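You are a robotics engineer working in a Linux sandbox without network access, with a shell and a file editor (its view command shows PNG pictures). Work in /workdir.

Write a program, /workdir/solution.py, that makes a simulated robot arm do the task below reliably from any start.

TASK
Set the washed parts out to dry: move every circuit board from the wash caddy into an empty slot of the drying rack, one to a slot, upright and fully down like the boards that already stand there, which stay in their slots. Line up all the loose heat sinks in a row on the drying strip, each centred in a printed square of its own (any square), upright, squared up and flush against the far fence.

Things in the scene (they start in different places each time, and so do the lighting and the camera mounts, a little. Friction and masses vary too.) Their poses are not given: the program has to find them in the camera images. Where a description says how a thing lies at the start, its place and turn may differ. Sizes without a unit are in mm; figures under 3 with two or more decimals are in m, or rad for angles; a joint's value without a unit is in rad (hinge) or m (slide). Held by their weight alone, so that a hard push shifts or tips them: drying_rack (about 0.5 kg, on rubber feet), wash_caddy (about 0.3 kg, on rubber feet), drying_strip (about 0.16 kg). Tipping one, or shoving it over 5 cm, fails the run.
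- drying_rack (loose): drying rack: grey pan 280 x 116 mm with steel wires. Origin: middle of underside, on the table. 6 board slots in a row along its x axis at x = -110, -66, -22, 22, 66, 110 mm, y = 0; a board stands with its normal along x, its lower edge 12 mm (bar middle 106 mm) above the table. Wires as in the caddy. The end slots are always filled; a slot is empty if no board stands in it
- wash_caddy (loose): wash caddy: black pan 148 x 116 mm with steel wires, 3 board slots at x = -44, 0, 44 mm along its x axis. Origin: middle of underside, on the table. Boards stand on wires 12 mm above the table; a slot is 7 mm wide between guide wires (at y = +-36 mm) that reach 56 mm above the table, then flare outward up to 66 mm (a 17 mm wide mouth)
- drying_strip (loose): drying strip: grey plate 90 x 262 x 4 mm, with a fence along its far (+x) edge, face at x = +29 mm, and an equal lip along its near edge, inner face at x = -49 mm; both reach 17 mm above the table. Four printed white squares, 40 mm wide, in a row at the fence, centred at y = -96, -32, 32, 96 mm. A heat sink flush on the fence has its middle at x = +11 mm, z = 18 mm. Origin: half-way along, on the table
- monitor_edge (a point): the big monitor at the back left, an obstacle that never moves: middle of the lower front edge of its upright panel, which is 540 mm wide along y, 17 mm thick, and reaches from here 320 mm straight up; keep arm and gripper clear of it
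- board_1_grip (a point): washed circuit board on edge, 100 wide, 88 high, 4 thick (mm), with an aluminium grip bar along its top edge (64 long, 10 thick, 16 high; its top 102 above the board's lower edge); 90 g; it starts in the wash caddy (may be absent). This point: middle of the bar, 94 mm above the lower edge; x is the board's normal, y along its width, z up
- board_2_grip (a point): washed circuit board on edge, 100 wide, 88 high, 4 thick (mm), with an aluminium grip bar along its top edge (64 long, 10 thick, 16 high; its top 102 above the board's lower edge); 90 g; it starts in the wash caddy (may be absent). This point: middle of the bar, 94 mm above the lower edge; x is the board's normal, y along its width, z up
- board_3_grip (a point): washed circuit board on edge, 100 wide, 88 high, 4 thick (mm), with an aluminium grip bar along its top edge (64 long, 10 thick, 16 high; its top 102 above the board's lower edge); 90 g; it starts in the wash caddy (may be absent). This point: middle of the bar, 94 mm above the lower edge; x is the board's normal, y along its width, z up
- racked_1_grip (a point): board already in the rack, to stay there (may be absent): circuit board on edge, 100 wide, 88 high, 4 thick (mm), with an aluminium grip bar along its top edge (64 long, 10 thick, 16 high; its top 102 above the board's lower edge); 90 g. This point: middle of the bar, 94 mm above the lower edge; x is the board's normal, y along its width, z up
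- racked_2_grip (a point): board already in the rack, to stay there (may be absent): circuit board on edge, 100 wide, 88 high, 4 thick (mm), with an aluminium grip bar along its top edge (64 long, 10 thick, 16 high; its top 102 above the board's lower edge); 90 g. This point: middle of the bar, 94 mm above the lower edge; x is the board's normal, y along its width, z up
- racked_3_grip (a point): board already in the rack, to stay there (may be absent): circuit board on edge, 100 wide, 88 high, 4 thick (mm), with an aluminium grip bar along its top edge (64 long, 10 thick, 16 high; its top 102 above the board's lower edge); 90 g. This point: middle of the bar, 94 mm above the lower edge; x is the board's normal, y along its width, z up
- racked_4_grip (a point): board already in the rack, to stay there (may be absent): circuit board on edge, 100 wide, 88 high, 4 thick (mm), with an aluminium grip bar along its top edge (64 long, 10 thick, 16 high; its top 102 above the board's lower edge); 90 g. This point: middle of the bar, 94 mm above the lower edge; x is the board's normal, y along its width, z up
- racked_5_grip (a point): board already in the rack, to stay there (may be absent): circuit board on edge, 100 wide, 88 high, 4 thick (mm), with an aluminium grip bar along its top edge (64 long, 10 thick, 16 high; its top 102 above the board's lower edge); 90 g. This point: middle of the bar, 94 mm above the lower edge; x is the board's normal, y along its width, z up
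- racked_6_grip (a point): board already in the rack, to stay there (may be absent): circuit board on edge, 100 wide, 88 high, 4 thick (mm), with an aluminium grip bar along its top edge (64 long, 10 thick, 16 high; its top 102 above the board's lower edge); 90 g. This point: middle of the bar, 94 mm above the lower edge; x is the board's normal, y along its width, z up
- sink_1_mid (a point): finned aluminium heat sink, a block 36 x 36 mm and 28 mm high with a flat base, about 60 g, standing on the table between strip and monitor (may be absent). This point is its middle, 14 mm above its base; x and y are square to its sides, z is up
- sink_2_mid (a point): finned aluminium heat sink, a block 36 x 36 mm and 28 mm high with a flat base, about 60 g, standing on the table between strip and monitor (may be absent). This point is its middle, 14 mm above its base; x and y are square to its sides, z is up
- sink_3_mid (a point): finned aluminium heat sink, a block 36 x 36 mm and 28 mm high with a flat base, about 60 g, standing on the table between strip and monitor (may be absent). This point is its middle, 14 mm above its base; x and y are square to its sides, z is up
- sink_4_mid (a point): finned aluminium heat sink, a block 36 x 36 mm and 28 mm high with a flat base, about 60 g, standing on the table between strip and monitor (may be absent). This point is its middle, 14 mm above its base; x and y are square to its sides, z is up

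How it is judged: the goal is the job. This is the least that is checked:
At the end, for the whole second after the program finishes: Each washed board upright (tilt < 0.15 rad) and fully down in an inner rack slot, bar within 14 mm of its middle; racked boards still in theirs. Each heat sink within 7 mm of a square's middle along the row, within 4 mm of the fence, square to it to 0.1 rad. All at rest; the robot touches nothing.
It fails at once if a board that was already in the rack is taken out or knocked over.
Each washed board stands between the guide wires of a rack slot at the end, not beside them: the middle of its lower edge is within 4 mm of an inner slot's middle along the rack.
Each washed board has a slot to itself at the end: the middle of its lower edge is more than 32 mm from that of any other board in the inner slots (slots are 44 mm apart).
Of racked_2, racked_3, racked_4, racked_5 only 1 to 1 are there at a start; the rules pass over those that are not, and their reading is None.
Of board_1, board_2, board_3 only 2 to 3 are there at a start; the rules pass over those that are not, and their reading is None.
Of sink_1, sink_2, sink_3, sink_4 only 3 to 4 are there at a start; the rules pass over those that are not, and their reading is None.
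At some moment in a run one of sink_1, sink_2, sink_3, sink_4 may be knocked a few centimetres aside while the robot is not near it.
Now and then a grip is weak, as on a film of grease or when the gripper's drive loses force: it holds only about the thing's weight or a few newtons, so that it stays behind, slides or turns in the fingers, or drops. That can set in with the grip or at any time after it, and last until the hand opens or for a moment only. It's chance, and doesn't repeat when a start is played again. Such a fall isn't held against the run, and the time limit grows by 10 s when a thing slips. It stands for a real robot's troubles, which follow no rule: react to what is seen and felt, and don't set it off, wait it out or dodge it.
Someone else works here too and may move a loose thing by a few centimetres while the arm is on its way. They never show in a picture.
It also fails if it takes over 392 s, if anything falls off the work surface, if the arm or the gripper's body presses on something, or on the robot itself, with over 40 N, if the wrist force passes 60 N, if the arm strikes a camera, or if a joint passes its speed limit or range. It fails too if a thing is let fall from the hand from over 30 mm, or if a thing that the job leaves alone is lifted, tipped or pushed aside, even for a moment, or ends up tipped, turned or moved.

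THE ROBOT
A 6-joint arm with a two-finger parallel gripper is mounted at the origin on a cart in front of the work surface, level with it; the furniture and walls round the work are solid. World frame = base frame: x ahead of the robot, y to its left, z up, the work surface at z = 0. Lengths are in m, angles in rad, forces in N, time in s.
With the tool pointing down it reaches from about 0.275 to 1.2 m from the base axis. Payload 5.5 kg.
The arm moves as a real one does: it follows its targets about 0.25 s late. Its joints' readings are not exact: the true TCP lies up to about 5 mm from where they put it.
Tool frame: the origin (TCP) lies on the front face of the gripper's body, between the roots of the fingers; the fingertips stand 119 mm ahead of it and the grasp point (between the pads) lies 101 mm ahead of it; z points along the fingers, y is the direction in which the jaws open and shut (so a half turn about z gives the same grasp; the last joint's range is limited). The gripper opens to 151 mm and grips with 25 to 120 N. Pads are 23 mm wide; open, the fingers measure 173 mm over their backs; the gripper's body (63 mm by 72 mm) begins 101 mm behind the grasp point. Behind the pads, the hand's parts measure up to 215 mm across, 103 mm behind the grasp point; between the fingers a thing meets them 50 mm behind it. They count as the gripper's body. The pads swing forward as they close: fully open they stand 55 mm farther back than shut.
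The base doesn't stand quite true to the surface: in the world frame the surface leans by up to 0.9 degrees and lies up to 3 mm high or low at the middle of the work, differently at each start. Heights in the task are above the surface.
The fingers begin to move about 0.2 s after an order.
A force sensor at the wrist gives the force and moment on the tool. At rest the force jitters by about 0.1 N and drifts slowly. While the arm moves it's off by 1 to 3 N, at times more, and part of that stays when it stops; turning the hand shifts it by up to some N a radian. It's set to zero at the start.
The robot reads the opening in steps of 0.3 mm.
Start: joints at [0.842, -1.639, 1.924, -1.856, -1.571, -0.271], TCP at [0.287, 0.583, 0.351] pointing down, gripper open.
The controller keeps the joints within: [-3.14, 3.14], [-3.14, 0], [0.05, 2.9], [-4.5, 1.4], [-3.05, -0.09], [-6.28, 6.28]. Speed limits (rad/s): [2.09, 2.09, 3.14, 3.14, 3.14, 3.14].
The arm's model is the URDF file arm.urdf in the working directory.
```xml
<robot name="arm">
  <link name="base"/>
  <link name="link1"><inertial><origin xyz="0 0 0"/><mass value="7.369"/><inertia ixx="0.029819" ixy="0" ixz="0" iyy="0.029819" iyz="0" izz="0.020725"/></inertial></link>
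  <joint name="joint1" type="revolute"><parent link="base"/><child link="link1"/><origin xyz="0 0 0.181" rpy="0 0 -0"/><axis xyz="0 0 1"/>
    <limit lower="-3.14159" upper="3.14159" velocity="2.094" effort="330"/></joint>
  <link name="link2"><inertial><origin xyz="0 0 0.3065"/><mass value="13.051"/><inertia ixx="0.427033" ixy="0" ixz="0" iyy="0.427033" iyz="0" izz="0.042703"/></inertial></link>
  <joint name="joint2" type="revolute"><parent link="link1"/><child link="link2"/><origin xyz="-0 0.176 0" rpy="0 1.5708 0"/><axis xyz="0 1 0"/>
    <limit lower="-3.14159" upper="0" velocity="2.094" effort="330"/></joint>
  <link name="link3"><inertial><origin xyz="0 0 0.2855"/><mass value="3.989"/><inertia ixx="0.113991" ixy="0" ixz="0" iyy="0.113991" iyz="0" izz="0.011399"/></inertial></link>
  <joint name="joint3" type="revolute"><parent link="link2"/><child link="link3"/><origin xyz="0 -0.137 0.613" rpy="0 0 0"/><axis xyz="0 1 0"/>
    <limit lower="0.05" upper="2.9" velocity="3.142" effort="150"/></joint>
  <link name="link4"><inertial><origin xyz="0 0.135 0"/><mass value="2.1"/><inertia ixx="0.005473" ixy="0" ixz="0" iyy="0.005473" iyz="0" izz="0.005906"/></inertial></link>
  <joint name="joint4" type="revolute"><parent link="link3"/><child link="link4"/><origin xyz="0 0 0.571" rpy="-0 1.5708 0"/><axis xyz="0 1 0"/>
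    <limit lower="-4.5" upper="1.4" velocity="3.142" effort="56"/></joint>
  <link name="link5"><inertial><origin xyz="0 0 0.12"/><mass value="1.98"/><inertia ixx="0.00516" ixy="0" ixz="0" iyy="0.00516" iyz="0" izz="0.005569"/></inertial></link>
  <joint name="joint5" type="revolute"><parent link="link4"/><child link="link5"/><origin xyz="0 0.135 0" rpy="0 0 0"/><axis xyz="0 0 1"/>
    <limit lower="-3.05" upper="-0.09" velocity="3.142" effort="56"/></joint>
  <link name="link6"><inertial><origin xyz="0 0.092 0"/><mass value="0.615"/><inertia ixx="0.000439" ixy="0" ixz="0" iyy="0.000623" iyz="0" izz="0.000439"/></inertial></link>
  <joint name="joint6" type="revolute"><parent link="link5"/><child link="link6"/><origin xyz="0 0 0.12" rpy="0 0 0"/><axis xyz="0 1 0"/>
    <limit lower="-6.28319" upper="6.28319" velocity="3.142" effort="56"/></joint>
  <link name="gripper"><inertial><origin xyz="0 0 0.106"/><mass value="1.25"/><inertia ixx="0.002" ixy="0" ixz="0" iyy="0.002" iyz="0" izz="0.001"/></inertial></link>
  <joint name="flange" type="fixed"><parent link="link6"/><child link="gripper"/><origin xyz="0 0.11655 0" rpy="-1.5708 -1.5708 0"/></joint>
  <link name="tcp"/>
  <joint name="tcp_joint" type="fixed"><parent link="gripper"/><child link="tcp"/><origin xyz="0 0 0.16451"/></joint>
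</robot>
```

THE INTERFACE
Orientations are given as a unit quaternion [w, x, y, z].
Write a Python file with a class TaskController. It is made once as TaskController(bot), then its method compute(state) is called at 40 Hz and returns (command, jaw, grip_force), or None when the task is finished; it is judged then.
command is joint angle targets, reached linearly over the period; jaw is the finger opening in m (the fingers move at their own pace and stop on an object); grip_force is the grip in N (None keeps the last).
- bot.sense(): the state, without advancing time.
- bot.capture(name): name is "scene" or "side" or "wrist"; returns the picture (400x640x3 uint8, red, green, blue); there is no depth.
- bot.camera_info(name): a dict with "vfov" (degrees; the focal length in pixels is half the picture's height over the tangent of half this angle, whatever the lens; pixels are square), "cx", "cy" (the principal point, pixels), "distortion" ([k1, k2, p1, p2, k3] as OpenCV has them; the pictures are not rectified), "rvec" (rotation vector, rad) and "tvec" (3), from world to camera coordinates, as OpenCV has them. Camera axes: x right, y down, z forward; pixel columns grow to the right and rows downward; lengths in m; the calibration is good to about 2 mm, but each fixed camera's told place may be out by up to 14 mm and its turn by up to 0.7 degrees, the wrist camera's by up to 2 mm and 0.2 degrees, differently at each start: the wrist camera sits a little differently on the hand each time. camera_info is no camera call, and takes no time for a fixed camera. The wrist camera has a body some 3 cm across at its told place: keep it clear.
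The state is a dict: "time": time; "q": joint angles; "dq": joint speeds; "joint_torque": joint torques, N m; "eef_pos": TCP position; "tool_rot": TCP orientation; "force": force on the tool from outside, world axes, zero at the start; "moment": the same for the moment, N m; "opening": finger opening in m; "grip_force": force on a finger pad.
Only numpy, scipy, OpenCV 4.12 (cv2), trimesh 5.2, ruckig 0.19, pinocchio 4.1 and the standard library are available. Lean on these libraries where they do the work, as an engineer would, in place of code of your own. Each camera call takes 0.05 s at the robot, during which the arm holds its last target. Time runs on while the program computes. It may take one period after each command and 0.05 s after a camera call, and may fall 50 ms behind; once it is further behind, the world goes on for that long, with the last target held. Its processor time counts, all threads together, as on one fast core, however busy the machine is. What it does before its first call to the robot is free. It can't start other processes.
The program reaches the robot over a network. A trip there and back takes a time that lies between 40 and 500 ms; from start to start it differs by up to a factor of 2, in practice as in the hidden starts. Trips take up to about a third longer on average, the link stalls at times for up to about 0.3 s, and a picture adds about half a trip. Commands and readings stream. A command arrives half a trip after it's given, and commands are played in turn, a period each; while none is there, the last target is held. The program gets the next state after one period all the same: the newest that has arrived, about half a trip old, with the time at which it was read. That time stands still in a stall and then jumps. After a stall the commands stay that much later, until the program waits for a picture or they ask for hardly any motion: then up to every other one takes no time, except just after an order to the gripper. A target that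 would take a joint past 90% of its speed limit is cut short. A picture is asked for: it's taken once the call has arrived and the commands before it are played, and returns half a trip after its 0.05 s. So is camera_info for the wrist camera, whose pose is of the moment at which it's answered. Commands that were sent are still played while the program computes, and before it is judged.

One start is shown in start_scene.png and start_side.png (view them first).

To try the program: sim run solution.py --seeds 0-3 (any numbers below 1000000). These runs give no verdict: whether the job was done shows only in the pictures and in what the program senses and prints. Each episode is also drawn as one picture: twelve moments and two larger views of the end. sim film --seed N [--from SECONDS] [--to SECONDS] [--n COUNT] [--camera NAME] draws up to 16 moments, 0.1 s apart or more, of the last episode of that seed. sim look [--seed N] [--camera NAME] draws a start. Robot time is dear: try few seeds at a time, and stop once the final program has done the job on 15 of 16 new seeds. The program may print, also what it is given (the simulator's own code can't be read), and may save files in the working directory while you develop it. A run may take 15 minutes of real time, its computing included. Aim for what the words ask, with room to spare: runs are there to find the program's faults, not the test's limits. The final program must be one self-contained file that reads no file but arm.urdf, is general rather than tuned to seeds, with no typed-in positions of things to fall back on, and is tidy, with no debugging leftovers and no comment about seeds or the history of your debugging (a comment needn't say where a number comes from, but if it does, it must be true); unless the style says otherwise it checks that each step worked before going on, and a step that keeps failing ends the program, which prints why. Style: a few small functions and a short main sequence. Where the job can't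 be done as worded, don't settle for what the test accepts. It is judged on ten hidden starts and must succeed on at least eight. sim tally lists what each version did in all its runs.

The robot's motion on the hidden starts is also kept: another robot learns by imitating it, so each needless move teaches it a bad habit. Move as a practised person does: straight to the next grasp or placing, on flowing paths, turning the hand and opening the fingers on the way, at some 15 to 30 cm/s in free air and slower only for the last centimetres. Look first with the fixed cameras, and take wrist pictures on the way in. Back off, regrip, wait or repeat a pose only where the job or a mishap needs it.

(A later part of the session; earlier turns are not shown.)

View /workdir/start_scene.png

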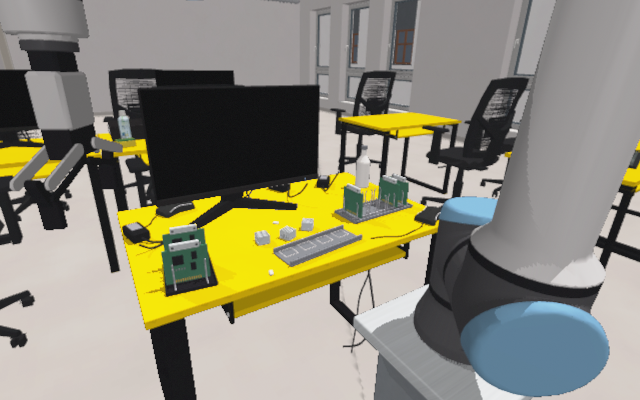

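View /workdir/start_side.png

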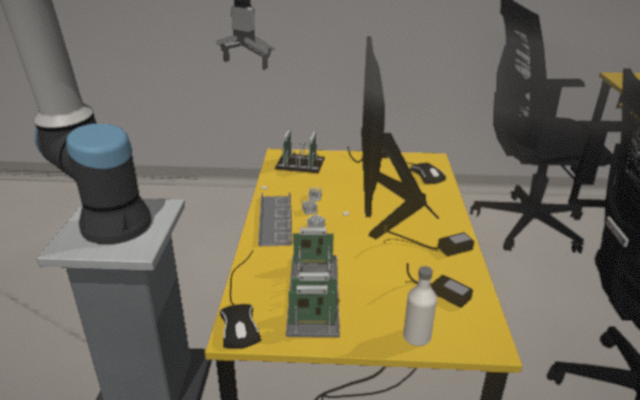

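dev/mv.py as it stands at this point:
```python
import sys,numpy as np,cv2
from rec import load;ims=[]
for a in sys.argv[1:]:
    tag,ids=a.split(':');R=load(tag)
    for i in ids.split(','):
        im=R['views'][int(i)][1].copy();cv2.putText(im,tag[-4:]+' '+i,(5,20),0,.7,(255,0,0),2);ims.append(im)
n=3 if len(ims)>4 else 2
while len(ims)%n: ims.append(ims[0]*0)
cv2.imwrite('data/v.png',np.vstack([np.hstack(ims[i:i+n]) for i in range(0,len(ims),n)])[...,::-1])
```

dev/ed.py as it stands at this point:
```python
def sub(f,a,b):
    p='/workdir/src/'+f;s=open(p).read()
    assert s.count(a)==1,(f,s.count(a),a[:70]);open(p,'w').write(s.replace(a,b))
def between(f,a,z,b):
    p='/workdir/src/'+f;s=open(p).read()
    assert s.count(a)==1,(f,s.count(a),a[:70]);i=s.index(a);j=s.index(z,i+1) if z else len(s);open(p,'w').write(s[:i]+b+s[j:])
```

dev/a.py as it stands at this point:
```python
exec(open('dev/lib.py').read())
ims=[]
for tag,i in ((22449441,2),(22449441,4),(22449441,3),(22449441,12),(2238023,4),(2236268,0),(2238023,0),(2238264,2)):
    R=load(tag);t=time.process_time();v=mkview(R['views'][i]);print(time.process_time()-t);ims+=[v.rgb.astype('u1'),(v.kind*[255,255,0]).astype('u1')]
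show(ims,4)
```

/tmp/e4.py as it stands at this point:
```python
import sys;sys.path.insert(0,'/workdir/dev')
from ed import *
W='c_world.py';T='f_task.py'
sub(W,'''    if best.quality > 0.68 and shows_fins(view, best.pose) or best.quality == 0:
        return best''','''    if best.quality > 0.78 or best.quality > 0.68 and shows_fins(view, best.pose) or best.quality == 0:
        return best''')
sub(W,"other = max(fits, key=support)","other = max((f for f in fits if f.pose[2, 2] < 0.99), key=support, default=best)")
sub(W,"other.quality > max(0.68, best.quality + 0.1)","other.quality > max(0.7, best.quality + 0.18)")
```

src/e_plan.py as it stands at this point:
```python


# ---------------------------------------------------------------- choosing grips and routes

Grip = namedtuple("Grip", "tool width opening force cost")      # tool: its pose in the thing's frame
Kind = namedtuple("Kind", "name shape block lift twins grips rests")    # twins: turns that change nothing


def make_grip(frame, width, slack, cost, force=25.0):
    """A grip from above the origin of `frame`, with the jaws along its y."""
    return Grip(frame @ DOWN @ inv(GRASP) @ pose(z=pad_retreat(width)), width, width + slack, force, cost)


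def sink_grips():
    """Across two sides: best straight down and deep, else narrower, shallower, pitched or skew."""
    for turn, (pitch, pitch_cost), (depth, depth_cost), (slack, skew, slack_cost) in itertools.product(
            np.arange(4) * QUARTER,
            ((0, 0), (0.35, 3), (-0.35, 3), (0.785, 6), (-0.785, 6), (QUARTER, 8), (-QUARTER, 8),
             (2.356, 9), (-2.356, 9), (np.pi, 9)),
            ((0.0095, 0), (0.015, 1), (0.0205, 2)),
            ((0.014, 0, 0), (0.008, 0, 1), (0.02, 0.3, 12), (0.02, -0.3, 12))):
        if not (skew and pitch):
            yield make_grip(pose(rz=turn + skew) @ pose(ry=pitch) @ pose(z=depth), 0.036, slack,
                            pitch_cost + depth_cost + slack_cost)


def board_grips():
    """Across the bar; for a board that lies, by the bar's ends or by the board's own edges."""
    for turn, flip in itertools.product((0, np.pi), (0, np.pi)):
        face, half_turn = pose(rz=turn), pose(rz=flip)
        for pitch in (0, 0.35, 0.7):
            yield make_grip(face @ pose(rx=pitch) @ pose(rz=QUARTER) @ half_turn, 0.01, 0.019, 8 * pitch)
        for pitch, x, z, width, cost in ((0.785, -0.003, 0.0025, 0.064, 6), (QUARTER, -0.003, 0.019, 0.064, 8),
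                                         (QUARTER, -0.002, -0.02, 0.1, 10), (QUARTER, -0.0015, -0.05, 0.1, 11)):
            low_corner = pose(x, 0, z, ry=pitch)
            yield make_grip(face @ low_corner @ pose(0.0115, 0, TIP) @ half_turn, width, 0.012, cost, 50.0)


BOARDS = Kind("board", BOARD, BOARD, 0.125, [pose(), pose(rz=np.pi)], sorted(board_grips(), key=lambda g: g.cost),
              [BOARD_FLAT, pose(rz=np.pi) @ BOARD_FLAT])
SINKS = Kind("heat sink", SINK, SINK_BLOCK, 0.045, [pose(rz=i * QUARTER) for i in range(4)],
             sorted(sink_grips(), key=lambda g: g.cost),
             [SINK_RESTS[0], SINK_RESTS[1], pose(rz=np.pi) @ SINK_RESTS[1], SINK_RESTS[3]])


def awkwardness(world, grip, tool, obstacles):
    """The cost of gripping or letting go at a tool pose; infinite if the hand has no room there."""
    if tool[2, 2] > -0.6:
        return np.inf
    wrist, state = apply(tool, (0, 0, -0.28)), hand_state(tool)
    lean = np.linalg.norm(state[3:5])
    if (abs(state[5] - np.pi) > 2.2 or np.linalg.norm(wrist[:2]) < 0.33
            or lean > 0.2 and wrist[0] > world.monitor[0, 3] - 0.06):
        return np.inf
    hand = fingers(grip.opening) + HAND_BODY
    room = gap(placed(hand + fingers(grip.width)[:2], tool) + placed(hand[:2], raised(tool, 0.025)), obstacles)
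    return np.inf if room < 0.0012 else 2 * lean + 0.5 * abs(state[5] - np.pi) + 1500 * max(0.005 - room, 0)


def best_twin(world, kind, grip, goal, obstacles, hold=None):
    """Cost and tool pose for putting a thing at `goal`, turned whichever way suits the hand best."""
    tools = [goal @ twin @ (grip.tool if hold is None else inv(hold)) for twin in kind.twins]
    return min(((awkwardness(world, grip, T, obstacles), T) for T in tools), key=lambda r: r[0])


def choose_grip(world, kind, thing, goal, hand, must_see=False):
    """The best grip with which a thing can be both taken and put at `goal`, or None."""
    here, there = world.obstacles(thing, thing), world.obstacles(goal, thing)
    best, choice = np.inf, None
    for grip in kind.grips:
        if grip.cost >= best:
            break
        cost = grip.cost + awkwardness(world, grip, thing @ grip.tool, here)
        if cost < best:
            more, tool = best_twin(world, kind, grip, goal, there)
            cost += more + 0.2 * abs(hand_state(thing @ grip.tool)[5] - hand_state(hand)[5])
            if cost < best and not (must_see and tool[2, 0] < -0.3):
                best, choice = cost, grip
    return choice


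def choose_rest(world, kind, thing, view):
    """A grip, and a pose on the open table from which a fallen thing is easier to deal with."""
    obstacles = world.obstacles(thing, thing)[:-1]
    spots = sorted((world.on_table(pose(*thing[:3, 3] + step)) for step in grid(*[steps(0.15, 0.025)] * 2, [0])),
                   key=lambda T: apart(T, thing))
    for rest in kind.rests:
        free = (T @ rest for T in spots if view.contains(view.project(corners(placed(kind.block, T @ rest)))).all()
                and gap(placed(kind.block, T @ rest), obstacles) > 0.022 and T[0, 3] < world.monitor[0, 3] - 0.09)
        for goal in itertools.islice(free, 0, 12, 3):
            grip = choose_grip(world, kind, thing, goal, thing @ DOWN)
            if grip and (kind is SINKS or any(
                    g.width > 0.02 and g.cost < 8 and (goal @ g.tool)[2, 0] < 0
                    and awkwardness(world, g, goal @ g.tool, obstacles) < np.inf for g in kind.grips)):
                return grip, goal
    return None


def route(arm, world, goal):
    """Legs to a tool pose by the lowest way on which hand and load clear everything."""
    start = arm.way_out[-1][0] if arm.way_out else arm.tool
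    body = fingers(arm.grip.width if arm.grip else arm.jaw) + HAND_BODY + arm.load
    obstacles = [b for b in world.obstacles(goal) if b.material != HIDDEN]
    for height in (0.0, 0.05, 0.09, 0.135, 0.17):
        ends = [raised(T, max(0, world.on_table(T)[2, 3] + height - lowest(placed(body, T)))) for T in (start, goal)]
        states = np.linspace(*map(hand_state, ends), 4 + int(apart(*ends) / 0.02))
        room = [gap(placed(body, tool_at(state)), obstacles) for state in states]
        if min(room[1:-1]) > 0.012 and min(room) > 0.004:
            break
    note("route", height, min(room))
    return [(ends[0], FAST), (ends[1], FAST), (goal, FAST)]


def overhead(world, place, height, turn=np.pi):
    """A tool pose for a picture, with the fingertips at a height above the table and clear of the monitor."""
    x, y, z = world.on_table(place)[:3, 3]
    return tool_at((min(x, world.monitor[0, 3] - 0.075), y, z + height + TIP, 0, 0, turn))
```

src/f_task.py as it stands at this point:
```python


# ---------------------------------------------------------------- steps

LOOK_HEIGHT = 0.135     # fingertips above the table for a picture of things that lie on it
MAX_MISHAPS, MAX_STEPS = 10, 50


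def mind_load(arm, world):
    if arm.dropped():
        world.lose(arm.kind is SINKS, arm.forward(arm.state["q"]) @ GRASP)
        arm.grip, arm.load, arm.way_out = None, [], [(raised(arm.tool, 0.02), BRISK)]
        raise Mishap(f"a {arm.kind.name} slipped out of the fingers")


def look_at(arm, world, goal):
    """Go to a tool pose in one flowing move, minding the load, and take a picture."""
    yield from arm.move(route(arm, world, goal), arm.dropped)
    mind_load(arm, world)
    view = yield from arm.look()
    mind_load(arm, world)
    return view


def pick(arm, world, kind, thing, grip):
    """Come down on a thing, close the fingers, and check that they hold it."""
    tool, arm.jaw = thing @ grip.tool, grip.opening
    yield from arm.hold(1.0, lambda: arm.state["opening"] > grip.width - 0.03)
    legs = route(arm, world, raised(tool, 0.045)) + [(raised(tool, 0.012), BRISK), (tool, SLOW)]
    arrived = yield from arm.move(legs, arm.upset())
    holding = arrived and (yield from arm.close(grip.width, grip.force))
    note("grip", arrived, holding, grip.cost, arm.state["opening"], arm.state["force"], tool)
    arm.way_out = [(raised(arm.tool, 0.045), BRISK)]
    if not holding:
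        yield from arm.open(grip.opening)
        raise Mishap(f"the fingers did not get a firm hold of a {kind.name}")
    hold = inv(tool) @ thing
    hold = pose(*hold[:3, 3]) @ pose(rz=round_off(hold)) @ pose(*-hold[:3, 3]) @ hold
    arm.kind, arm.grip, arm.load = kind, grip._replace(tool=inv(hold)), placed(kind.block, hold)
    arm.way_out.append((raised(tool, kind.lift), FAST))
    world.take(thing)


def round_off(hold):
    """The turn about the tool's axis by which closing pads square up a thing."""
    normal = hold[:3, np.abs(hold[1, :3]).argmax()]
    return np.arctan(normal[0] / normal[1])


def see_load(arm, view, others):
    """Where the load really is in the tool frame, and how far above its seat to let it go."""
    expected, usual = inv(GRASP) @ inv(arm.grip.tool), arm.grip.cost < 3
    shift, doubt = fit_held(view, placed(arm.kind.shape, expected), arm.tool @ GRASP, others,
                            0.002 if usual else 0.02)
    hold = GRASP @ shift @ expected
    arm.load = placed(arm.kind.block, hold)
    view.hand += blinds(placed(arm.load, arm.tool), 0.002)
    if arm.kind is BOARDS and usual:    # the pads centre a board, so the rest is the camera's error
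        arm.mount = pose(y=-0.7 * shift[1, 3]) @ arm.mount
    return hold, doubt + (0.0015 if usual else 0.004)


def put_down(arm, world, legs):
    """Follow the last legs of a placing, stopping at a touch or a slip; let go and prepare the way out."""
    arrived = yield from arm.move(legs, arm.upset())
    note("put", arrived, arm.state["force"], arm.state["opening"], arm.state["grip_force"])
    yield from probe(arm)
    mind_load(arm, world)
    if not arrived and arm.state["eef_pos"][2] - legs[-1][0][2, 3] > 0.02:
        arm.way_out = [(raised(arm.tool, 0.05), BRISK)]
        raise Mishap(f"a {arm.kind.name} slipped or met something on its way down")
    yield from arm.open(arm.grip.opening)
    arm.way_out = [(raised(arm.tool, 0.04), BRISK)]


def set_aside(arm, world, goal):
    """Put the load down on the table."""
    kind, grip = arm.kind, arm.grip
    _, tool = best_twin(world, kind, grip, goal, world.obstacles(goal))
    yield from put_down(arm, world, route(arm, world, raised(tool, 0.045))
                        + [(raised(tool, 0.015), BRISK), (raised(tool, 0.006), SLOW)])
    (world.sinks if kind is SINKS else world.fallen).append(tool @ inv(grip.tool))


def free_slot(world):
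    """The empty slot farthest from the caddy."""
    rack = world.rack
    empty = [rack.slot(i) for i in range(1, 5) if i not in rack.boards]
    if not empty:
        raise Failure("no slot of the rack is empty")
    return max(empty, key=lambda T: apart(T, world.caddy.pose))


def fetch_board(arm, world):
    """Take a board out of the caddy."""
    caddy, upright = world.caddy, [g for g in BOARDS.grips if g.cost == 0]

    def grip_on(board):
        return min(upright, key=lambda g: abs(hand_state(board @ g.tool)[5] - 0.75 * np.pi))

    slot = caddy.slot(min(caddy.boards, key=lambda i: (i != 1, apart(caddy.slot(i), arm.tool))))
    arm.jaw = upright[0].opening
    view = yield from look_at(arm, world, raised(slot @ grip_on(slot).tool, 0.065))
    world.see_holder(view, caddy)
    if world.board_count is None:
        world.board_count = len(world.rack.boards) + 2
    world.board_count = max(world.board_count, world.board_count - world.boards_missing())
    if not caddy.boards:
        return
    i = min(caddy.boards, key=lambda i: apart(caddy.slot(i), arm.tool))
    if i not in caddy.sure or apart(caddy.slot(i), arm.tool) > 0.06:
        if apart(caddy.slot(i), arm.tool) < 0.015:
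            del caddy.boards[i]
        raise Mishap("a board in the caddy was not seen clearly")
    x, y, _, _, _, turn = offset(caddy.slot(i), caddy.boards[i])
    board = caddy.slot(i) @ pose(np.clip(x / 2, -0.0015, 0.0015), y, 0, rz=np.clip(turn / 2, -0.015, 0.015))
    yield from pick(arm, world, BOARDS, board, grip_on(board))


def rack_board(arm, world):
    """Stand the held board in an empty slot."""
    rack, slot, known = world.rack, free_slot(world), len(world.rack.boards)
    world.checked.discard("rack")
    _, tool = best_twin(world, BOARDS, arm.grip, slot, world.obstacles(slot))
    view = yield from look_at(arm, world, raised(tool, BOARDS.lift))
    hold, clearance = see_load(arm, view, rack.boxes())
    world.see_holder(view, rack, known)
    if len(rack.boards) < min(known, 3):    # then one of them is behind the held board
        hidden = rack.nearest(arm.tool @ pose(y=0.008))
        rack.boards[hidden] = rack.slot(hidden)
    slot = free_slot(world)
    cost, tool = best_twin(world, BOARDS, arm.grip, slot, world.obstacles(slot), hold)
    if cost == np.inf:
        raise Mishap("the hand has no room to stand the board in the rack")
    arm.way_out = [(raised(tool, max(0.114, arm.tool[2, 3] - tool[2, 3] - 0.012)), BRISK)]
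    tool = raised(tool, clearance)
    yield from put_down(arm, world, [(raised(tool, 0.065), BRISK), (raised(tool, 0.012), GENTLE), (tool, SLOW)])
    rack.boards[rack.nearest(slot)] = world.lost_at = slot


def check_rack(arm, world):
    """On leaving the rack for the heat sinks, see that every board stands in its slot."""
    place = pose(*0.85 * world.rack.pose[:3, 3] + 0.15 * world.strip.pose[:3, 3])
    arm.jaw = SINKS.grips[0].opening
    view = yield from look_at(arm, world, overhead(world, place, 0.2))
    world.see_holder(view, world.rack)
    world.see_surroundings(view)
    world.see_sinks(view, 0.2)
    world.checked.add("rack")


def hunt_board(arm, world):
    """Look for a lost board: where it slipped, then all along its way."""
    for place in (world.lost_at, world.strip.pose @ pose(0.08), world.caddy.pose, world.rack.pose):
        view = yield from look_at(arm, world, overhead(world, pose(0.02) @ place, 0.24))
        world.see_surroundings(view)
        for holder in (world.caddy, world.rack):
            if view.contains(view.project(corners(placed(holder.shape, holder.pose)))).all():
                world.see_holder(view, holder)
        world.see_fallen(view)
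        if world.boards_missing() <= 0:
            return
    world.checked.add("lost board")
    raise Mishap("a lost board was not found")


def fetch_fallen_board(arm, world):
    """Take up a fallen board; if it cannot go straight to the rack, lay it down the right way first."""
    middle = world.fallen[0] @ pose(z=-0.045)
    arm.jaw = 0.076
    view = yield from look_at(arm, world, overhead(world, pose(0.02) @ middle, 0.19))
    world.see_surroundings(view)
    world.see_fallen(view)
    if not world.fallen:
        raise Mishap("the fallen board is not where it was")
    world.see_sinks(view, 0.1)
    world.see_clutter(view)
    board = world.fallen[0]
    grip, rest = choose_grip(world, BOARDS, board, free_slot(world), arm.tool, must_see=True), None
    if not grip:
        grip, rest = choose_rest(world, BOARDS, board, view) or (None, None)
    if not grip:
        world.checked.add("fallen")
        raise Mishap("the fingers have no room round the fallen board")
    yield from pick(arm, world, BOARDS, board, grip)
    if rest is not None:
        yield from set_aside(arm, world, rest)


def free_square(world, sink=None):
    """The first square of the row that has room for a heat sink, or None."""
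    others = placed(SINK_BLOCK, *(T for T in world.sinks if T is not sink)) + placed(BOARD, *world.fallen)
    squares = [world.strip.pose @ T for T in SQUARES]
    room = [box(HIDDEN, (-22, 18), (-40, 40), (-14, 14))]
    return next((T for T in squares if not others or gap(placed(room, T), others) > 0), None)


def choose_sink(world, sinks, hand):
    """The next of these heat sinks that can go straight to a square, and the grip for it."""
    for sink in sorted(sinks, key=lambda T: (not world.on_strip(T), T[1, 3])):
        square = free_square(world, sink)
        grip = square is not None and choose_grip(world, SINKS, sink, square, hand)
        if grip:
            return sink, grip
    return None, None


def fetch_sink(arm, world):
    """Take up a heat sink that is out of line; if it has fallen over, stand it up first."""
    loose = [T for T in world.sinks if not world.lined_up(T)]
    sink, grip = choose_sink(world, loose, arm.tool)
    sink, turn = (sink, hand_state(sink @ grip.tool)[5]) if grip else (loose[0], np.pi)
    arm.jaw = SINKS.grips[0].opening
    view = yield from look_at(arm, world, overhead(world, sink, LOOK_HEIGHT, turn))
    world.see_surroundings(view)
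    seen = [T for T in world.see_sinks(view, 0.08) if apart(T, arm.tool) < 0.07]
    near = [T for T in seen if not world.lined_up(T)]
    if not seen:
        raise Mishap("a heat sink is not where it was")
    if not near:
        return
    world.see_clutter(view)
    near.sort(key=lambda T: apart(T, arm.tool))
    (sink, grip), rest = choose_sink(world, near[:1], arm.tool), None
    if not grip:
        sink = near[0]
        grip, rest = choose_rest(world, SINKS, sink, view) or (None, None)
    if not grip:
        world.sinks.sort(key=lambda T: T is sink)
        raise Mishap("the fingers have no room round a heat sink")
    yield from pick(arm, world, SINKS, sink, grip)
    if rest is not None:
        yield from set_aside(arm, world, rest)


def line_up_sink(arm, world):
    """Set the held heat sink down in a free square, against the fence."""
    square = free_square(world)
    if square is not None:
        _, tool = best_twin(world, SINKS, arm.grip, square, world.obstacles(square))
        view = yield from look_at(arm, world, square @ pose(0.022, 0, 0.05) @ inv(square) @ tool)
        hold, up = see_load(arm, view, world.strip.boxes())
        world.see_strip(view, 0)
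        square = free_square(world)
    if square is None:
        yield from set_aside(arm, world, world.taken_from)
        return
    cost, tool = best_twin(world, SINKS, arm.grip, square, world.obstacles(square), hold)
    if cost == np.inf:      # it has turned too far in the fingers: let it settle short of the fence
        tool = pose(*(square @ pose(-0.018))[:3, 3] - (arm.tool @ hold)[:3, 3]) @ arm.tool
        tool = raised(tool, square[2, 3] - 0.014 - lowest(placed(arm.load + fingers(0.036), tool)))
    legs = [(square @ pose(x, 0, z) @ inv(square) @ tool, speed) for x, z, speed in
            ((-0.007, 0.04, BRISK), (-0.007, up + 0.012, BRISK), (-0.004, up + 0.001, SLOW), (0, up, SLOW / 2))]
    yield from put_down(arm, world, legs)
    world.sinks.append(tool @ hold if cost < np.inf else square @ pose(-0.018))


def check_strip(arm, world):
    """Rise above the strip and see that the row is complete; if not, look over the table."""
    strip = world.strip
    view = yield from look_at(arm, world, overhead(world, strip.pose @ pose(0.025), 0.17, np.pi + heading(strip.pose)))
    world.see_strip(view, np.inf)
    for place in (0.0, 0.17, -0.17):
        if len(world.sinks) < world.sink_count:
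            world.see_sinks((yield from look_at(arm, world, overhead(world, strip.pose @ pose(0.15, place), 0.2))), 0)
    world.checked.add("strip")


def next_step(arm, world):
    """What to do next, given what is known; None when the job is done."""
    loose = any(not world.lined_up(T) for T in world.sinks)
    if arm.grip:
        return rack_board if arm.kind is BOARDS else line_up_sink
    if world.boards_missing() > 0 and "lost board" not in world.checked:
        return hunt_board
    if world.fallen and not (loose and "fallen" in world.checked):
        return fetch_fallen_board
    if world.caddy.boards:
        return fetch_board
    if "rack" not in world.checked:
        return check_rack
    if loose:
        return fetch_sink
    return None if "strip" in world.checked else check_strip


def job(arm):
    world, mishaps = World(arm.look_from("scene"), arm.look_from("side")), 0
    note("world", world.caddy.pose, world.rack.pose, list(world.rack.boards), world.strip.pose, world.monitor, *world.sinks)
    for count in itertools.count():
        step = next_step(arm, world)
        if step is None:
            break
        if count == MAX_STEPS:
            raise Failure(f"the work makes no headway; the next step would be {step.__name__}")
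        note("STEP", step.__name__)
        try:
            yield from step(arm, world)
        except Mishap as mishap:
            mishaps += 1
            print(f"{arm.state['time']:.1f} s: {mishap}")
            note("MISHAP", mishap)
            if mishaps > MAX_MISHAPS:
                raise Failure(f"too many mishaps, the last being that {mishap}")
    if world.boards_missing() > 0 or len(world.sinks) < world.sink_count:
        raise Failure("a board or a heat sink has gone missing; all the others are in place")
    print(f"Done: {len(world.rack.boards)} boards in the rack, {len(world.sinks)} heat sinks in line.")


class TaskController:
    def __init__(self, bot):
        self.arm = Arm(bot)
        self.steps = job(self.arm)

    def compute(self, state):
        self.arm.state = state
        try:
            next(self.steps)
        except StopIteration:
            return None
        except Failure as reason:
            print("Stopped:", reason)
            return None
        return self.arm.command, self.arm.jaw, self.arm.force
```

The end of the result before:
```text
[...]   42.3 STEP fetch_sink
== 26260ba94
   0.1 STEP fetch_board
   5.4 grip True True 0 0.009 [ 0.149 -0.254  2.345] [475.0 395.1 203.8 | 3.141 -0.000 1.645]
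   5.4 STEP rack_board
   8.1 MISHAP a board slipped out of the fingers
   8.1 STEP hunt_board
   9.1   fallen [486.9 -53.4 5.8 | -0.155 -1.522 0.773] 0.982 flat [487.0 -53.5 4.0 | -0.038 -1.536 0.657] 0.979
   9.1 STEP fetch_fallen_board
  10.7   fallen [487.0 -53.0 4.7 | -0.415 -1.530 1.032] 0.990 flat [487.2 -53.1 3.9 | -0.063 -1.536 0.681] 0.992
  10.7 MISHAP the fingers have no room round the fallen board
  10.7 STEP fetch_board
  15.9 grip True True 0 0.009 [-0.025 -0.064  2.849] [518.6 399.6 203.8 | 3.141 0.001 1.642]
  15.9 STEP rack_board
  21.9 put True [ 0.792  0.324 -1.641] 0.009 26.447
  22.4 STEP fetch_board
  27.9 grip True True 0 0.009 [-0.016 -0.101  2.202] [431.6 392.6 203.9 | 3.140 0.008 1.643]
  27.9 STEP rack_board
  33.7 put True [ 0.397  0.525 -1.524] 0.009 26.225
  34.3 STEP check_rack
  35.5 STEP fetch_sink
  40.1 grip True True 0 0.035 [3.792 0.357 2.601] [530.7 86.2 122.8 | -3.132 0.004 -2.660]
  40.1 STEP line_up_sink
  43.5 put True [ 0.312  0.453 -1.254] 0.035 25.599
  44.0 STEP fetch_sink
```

```bash
cd /workdir; python dev/mv.py 26259bc71:3,4,12 26259a354:3,4,-1 26260ba94:3,4,-1; grep -vE 'rises|CPU|look lag|around|route' data/run_26259bc71.txt | awk '$1>39 && $1<62' | cut -c1-250
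```

View /workdir/data/v.png

```text
  39.2 put True [ 0.781 -0.38  -0.287] 0.035 26.051
  39.6 STEP fetch_sink
  41.6 VIEW 12
  41.6   sink False [615.5 210.3 15.0 | -0.008 0.014 2.104] 0.958 240
  41.6   sinks [615.5 210.3 15.0 | -0.008 0.014 2.104] [537.2 94.0 15.4 | -0.012 -0.001 0.191] [616.7 160.2 12.4 | -0.004 0.000 1.553] [452.7 -35.9 19.4 | -0.001 0.012 1.578]
  44.8 grip True True 4 0.035 [ 1.464 -1.119  1.592] [594.1 244.8 121.5 | 3.133 0.364 2.101]
  46.8 put True [ 0.635 -0.012 -1.103] 0.035 25.948
  47.2 STEP fetch_sink
  48.6 VIEW 13
  48.6   sink False [537.0 93.5 15.9 | -0.010 -0.007 0.193] 0.837 186
  48.6   sinks [537.0 93.5 15.9 | -0.010 -0.007 0.193] [616.7 160.2 12.4 | -0.004 0.000 1.553] [453.3 -36.6 19.0 | -0.001 0.012 1.581] [540.4 210.5 13.6 | 0.011 0.005 -3.142]
  50.7 grip True True 0 0.035 [ 3.95  -0.237  3.694] [536.0 94.5 124.3 | -3.131 0.007 -2.948]
  52.0 put True [ 0.445 -0.459 -1.597] 0.035 25.712
  52.4 STEP fetch_sink
  53.6 VIEW 14
  53.6   sink False [539.0 210.0 14.5 | -0.009 -0.010 -0.007] 0.980 251
  53.6   sink False [614.9 162.0 15.8 | -0.010 0.011 1.556] 0.994 234
  53.6   sinks [539.0 210.0 14.5 | -0.009 -0.010 -0.007] [614.9 162.0 15.8 | -0.010 0.011 1.556] [453.3 -36.6 19.0 | -0.001 0.012 1.581] [562.0 93.7 14.9 | -0.011 -0.005 0.000]
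  56.0 grip True True 0 0.035 [-5.452 -1.041 17.709] [613.8 163.2 124.2 | -3.130 0.010 3.127]
  58.6 put True [ 0.844 -0.865 -1.133] 0.035 26.195
  59.0 STEP fetch_sink
  60.7 VIEW 15
  60.7   fins 0.40841272 14 -63 1.571
  60.7   sink False [539.6 209.9 14.9 | -0.016 -0.008 -0.011] 0.906 220
  60.7   sinks [539.6 209.9 14.9 | -0.016 -0.008 -0.011] [453.8 -36.5 19.0 | -0.001 0.012 1.580] [562.0 93.7 14.9 | -0.011 -0.005 0.000] [589.8 12.1 16.0 | -0.005 0.011 1.571]
```

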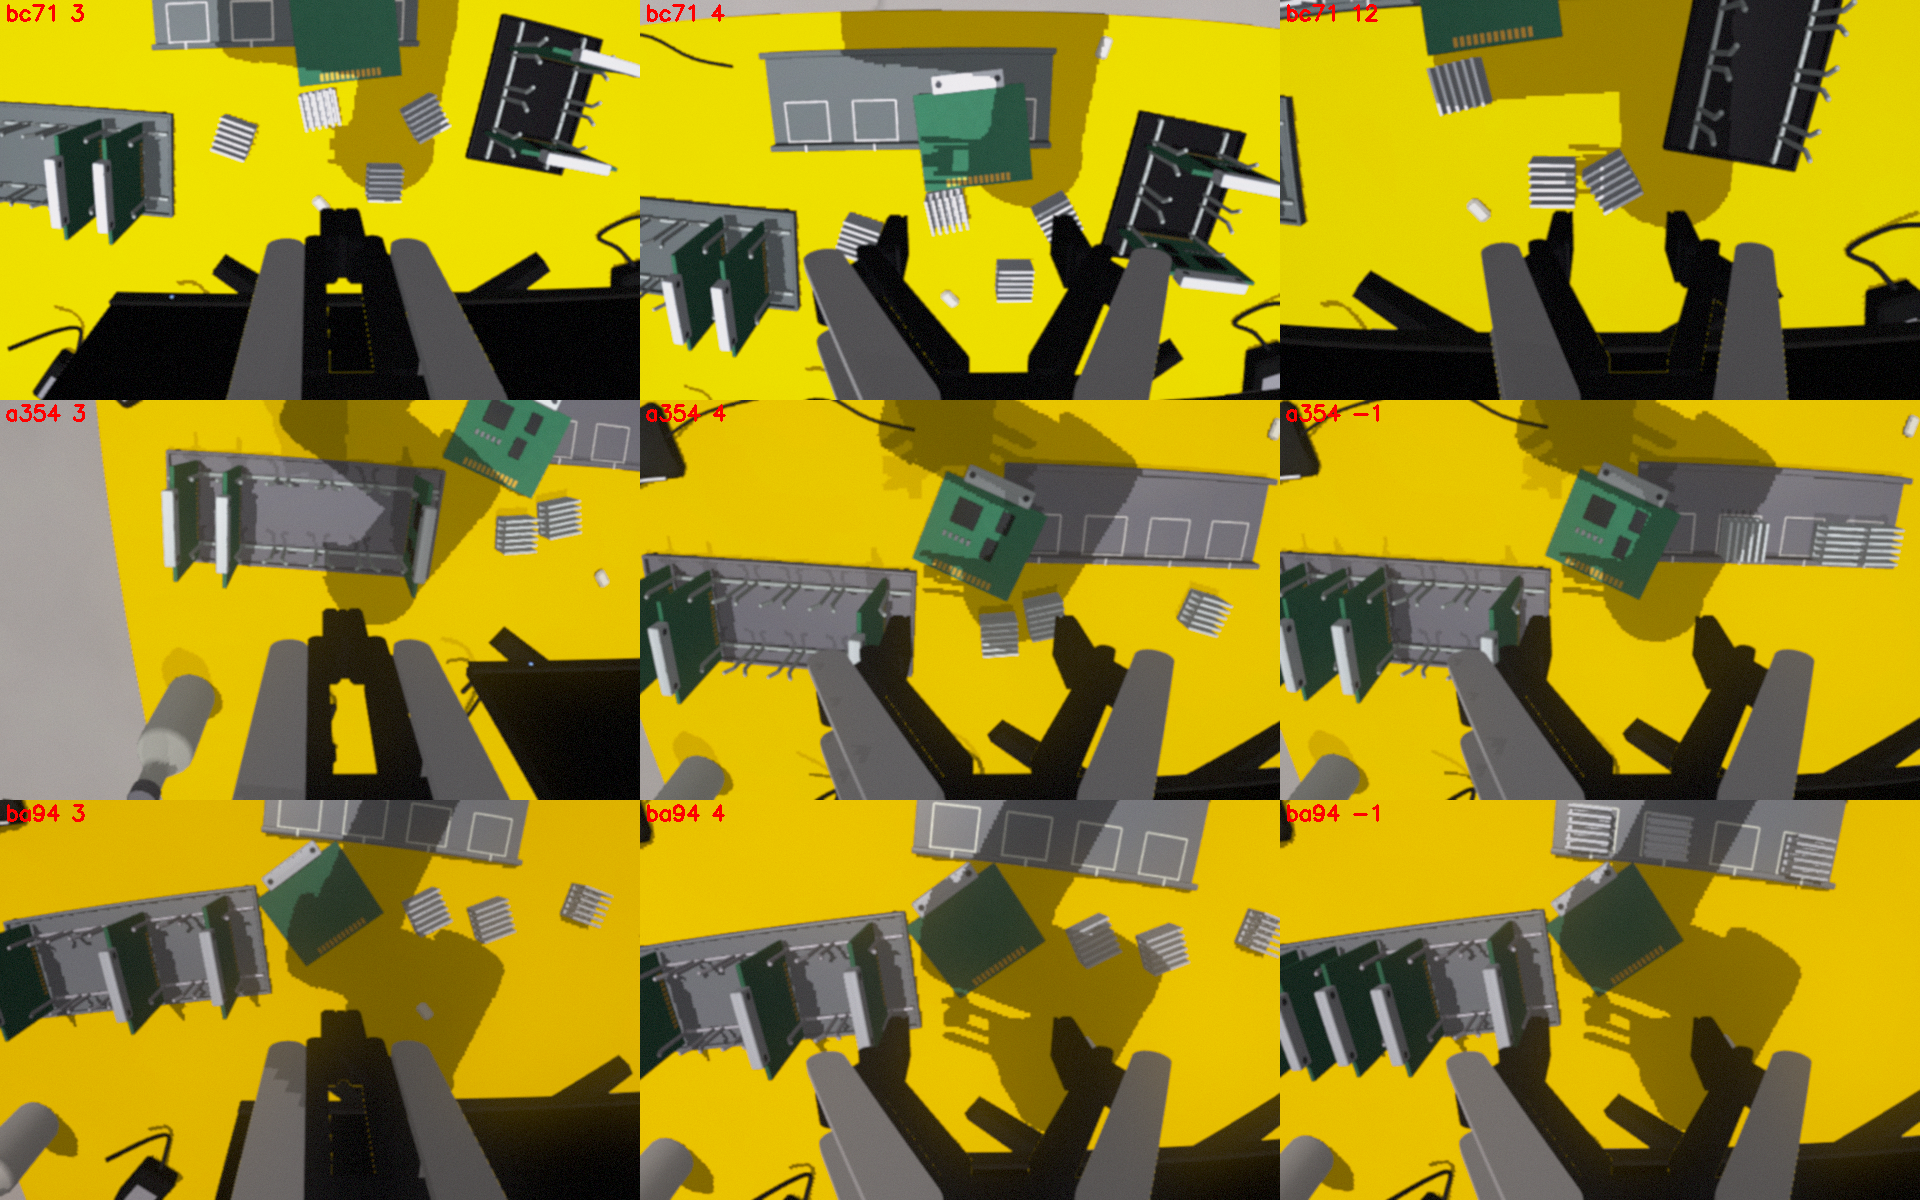

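```bash
cd /workdir; cat > dev/t8.py <<'E'
exec(open('dev/lib.py').read());_note=note
def build(tag):
    global note
    note=lambda *a:None
    R=load(tag);V=[mkview(r) for r in R['views'][:5]];w=World(V[0],V[1]);w.see_holder(V[2],w.caddy);w.board_count=3+len(w.caddy.boards)
    i=min(w.caddy.boards,key=lambda i:apart(w.caddy.slot(i),V[2].hand[0].pose));w.take(w.caddy.boards[i])
    w.see_surroundings(V[3])
    try:
        if V[3].contains(V[3].project(corners(placed(RACK,w.rack.pose)))).all(): w.see_holder(V[3],w.rack)
    except Mishap: pass
    w.see_fallen(V[3]);w.see_surroundings(V[4]);w.see_fallen(V[4]);w.see_sinks(V[4],.1);w.see_clutter(V[4]);note=_note
    return w,V[4]
if __name__=='__main__' and len(sys.argv)>1:
  ims=[]
  for tag in sys.argv[1:]:
    w,v=build(tag);B=w.fallen[0];note(tag,B,len(w.clutter));obs=w.obstacles(B,B)
    for g in BOARDS.grips:
        tool=B@g.tool
        if tool[2,2]>-.55: continue
        st=hand_state(tool);hand=fingers(g.opening)+HAND_BODY;hb=placed(hand,tool)
        worst=min(obs,key=lambda b:gap(hb,[b]))
        note('  c%.0f w%.0f'%(g.cost,g.width*1e3),'lean %.2f turn %.2f'%(np.linalg.norm(st[3:5]),st[5]),'wrist',apply(tool,(0,0,-.28)).round(2),'gap %.1f'%(1e3*gap(hb,[worst])),'mat',worst.material,(worst.half*2e3).round(0),'part',np.argmin([gap([b],[worst]) for b in hb]),awkwardness(w,g,tool,obs),best_twin(w,BOARDS,g,free_slot(w),obs)[0])
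    t=time.process_time();g=choose_grip(w,BOARDS,B,free_slot(w),B@DOWN);r=None if g else choose_rest(w,BOARDS,B,v);note('=>',g and g.cost,r and (r[0].cost,pv(r[1])),time.process_time()-t)
    im=draw(v,w.boxes()+w.clutter*0,k=1);im[v.mask(w.clutter)]=(255,0,0)
    if r: im=draw(v,placed(BOARD,r[1]),k=1,im=im,col=(0,0,255))
    ims.append(im)
  show(ims,2)
E
python dev/t8.py 26259bc71 26259a354 26260ba94 26162c28c
```

View /workdir/data/v.png

```text
26259bc71 [416.6 110.8 10.4 | -2.756 -1.417 2.868] 63
  c6 w64 lean 0.93 turn 0.14 wrist [0.11 0.09 0.25] gap -0.2 mat 3 [  6. 262.  17.] part 1 inf 5.572
  c6 w64 lean 0.93 turn 3.28 wrist [0.11 0.09 0.25] gap -0.2 mat 3 [  6. 262.  17.] part 0 inf 5.668
  c8 w64 lean 0.15 turn 0.11 wrist [0.35 0.13 0.39] gap -1.5 mat 3 [  6. 262.  17.] part 1 inf inf
  c8 w64 lean 0.15 turn 3.25 wrist [0.35 0.13 0.39] gap -1.5 mat 3 [  6. 262.  17.] part 0 inf inf
  c10 w100 lean 0.15 turn 0.11 wrist [0.39 0.13 0.39] gap 8.2 mat 3 [  6. 262.  17.] part 0 inf inf
  c10 w100 lean 0.15 turn 3.25 wrist [0.39 0.13 0.39] gap 8.2 mat 3 [  6. 262.  17.] part 1 2.533 inf
  c11 w100 lean 0.15 turn 0.11 wrist [0.42 0.13 0.39] gap 1.9 mat 3 [  6. 262.  17.] part 1 inf inf
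  c11 w100 lean 0.15 turn 3.25 wrist [0.42 0.13 0.39] gap 1.9 mat 3 [  6. 262.  17.] part 0 inf inf
=> None None 0.042
26259a354 [446.8 -28.8 13.3 | 1.613 -1.360 -2.007] 0
  c6 w64 lean 0.82 turn 5.80 wrist [0.17 0.02 0.29] gap -0.1 mat 0 [800. 800.  50.] part 0 inf 2.392
  c6 w64 lean 0.82 turn 2.66 wrist [0.17 0.02 0.29] gap -0.1 mat 0 [800. 800.  50.] part 1 inf 2.316
  c8 w64 lean 0.21 turn 5.89 wrist [ 0.41 -0.1   0.39] gap 0.6 mat 0 [800. 800.  50.] part 0 inf inf
  c8 w64 lean 0.21 turn 2.75 wrist [ 0.41 -0.1   0.39] gap 0.6 mat 0 [800. 800.  50.] part 1 inf inf
  c10 w100 lean 0.21 turn 5.89 wrist [ 0.44 -0.11  0.38] gap 0.5 mat 0 [800. 800.  50.] part 0 inf inf
  c10 w100 lean 0.21 turn 2.75 wrist [ 0.44 -0.11  0.38] gap 0.5 mat 0 [800. 800.  50.] part 1 inf inf
  c11 w100 lean 0.21 turn 5.89 wrist [ 0.47 -0.12  0.39] gap 1.3 mat 0 [800. 800.  50.] part 0 inf inf
  c11 w100 lean 0.21 turn 2.75 wrist [ 0.47 -0.12  0.39] gap 1.3 mat 0 [800. 800.  50.] part 1 inf inf
=> None None 0.043
26260ba94 [487.2 -53.1 3.9 | -0.063 -1.536 0.681] 0
  c6 w64 lean 0.75 turn 0.62 wrist [ 0.27 -0.2   0.3 ] gap -11.1 mat 3 [  6. 262.  17.] part 1 inf 2.303
  c6 w64 lean 0.75 turn 3.76 wrist [ 0.27 -0.2   0.3 ] gap -11.1 mat 3 [  6. 262.  17.] part 0 inf 2.408
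  c8 w64 lean 0.03 turn 0.62 wrist [ 0.49 -0.05  0.39] gap -10.6 mat 3 [  6. 262.  17.] part 1 inf inf
  c8 w64 lean 0.03 turn 3.76 wrist [ 0.49 -0.05  0.39] gap -10.6 mat 3 [  6. 262.  17.] part 0 inf inf
  c10 w100 lean 0.03 turn 0.62 wrist [ 0.52 -0.03  0.38] gap -5.4 mat 1 [  4. 100.  88.] part 4 inf inf
  c10 w100 lean 0.03 turn 3.76 wrist [ 0.52 -0.03  0.38] gap -5.4 mat 1 [  4. 100.  88.] part 5 inf inf
  c11 w100 lean 0.03 turn 0.62 wrist [ 0.55 -0.01  0.38] gap 3.4 mat 3 [284. 116.   8.] part 0 inf inf
  c11 w100 lean 0.03 turn 3.76 wrist [ 0.55 -0.01  0.38] gap 3.4 mat 3 [284. 116.   8.] part 1 4.334 inf
=> None None 0.039
26162c28c [470.7 -166.8 3.7 | -0.197 -1.530 0.958] 1
  c6 w64 lean 0.75 turn 0.76 wrist [ 0.28 -0.34  0.3 ] gap 4.5 mat 0 [800. 800.  50.] part 1 inf 6.998
  c6 w64 lean 0.75 turn 3.91 wrist [ 0.28 -0.34  0.3 ] gap 4.5 mat 0 [800. 800.  50.] part 0 5.840 7.141
  c8 w64 lean 0.04 turn 0.76 wrist [ 0.47 -0.16  0.39] gap 5.0 mat 0 [800. 800.  50.] part 1 inf inf
  c8 w64 lean 0.04 turn 3.90 wrist [ 0.47 -0.16  0.39] gap 5.0 mat 0 [800. 800.  50.] part 0 4.767 inf
  c10 w100 lean 0.04 turn 0.76 wrist [ 0.5  -0.13  0.38] gap -2.3 mat 1 [  4. 100.  88.] part 6 inf inf
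  c10 w100 lean 0.04 turn 3.90 wrist [ 0.5  -0.13  0.38] gap -2.3 mat 1 [  4. 100.  88.] part 7 inf inf
  c11 w100 lean 0.04 turn 0.76 wrist [ 0.52 -0.11  0.38] gap -27.1 mat 1 [  4. 100.  88.] part 4 inf inf
  c11 w100 lean 0.04 turn 3.90 wrist [ 0.52 -0.11  0.38] gap -27.1 mat 1 [  4. 100.  88.] part 5 inf inf
=> 6 None 0.004
```

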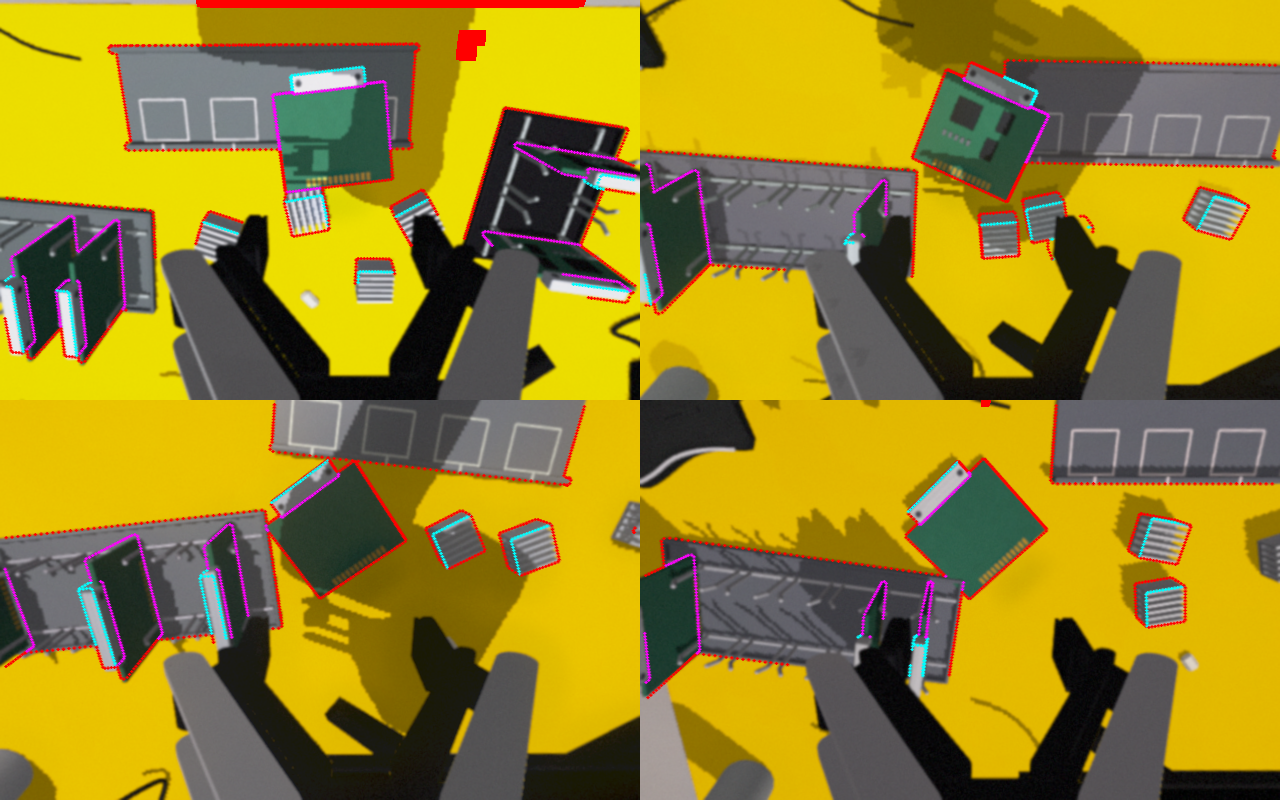

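```bash
cd /workdir; cat > /tmp/e7.py <<'E'
import sys;sys.path.insert(0,'/workdir/dev')
from ed import *
P='e_plan.py';T='f_task.py'
between(P,'def board_grips','BOARDS = Kind','''def board_grips():
    """Across the bar; for a board that lies, by the bar's ends or by the board's own edges."""
    for turn, flip in itertools.product((0, np.pi), (0, np.pi)):
        face, tip = pose(rz=turn), pose(0.0115, 0, TIP, rz=flip)        # tip: from a pad's lower corner
        for pitch in (0, 0.35, 0.7):
            yield make_grip(face @ pose(rx=pitch) @ pose(rz=QUARTER + flip), 0.01, 0.019, 8 * pitch)
        for depth, cost in ((0.007, 6), (0.003, 7), (0.0, 10)):
            yield make_grip(face @ pose(-depth, 0, 0.0025, ry=0.785) @ tip, 0.064, 0.012, cost, 50.0)
        for depth, cost in ((0.005, 10), (0.002, 11), (0.0005, 14)):
            flat = face @ pose(-depth, 0, ry=QUARTER) @ pose(z=TIP)
            for along in (-0.0075, 0.02, 0.035, 0.05, 0.065, 0.08):
                yield make_grip(flat @ pose(along, rz=flip), 0.1 if along > 0 else 0.064, 0.012,
                                cost + 20 * abs(along - 0.04), 50.0)
            for along in steps(0.02, 0.02):
                yield make_grip(flat @ pose(0.043, along, rz=QUARTER + flip), 0.102, 0.012, cost + 1, 50.0)


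''')
between(P,'def choose_grip','def route(','''def choose_grip(world, kind, thing, start, goal, turn=np.pi):
    """The best grip with which a thing can be both taken at `start` and put at `goal`, or None."""
    here, there = world.obstacles(start, thing), world.obstacles(goal, thing)
    best, choice = np.inf, None
    for grip in kind.grips:
        if grip.cost >= best:
            break
        cost = grip.cost + awkwardness(world, grip, start @ grip.tool, here)
        if cost < best:
            cost += best_twin(world, kind, grip, goal, there)[0] + 0.2 * abs(hand_state(start @ grip.tool)[5] - turn)
            if cost < best:
                best, choice = cost, grip
    return choice


def resting_places(world, kind, thing, view):
    """Free poses in which to lay a thing down: for a board across the strip's lips, else on the table in view."""
    obstacles = world.obstacles(thing, thing)[:-1]
    if kind is BOARDS:
        for y, side, skew in itertools.product((0.104, 0.0, -0.06), (np.pi, 0), (0, 0.4, -0.4)):
            place = pose(-0.01, 0, 0.019, rz=side) @ pose(y=y, rz=skew) @ pose(y=0.045, rx=-QUARTER) @ pose(rz=-QUARTER)
            if gap(placed(BOARD, world.strip.pose @ place), [b for b in obstacles if b.material != GREY]) > 0.015:
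                yield world.strip.pose @ place
    spots = sorted((world.on_table(pose(*thing[:3, 3] + step)) for step in grid(*[steps(0.15, 0.025)] * 2, [0])),
                   key=lambda T: apart(T, thing))
    for rest in kind.rests:
        free = (T @ rest for T in spots if view.contains(view.project(corners(placed(kind.block, T @ rest)))).all()
                and gap(placed(kind.block, T @ rest), obstacles) > 0.022 and T[0, 3] < world.monitor[0, 3] - 0.09)
        yield from itertools.islice(free, 0, 12, 3)


def choose_rest(world, kind, thing, goal, view):
    """A grip, and a place to lay a thing from which the hand can take it on towards `goal`."""
    for place in resting_places(world, kind, thing, view):
        if kind is SINKS or choose_grip(world, kind, thing, place, goal):
            grip = choose_grip(world, kind, thing, thing, place)
            if grip:
                return grip, place
    return None, None


''')
sub(T,'''    grip, rest = choose_grip(world, BOARDS, board, free_slot(world), arm.tool, must_see=True), None
    if not grip:
        grip, rest = choose_rest(world, BOARDS, board, view) or (None, None)''','''    grip, rest = choose_grip(world, BOARDS, board, board, free_slot(world)), None
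    if not grip:
        grip, rest = choose_rest(world, BOARDS, board, free_slot(world), view)''')
sub(T,"choose_grip(world, SINKS, sink, square, hand)","choose_grip(world, SINKS, sink, sink, square, hand_state(hand)[5])")
sub(T,'''    if not grip:
        sink = near[0]
        grip, rest = choose_rest(world, SINKS, sink, view) or (None, None)''','''    if not grip:
        sink, square = near[0], free_square(world, near[0])
        if square is not None or world.on_strip(sink):
            grip, rest = choose_rest(world, SINKS, sink, square, view)''')
sub(T,'"the fingers have no room round a heat sink"','"there is no room to take a heat sink to a square"')
sub(T,'''    view = yield from look_at(arm, world, raised(tool, BOARDS.lift))
''','''    upright = tool[2, 2] < -0.98
    view = yield from look_at(arm, world, raised(tool, BOARDS.lift) if upright else overhead(world, slot, 0.22))
''')
sub(T,'''    arm.way_out = [(raised(tool, max(0.114, arm.tool[2, 3] - tool[2, 3] - 0.012)), BRISK)]
    tool = raised(tool, clearance)
    yield from put_down(arm, world, [(raised''','''    legs = [(raised(tool, 0.114), BRISK)] if upright else route(arm, world, raised(tool, BOARDS.lift))
    tool = raised(tool, clearance)
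    yield from put_down(arm, world, legs + [(raised''')
sub(T,"arm.tool @ hold)[2, 3] - slot" if 0 else "    if len(rack.boards) < min(known, 3): ","    if len(rack.boards) < 3:             ")
E
python /tmp/e7.py; python - <<'E'
s=open('/workdir/dev/t8.py').read()
s=s.replace("for g in BOARDS.grips:","for g in []:").replace("choose_grip(w,BOARDS,B,free_slot(w),B@DOWN);r=None if g else choose_rest(w,BOARDS,B,v)","choose_grip(w,BOARDS,B,B,free_slot(w));r=None if g else choose_rest(w,BOARDS,B,free_slot(w),v);r=r if r and r[0] else None")
s=s.replace("(r[0].cost,pv(r[1]))","(r[0].cost,r[0].width,pv(inv(w.strip.pose)@r[1]),choose_grip(w,BOARDS,B,r[1],free_slot(w)).cost)")
open('/workdir/dev/t8.py','w').write(s)
E
python dev/t8.py 26259bc71 26259a354 26260ba94 26162c28c
```

```text
26259bc71 [416.6 110.8 10.4 | -2.756 -1.417 2.868] 63
=> None (11.1, 0.1, '[-10.0 -149.0 19.0 | 1.571 -1.571 0.000]', 6) 0.079
26259a354 [446.8 -28.8 13.3 | 1.613 -1.360 -2.007] 0
=> None (14.95, 0.064, '[-10.0 -149.0 19.0 | 1.571 -1.571 0.000]', 10) 0.105
26260ba94 [487.2 -53.1 3.9 | -0.063 -1.536 0.681] 0
=> None (11.5, 0.1, '[-10.0 -149.0 19.0 | 1.571 -1.571 0.000]', 6) 0.073
26162c28c [470.7 -166.8 3.7 | -0.197 -1.530 0.958] 1
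=> 7 None 0.020
```

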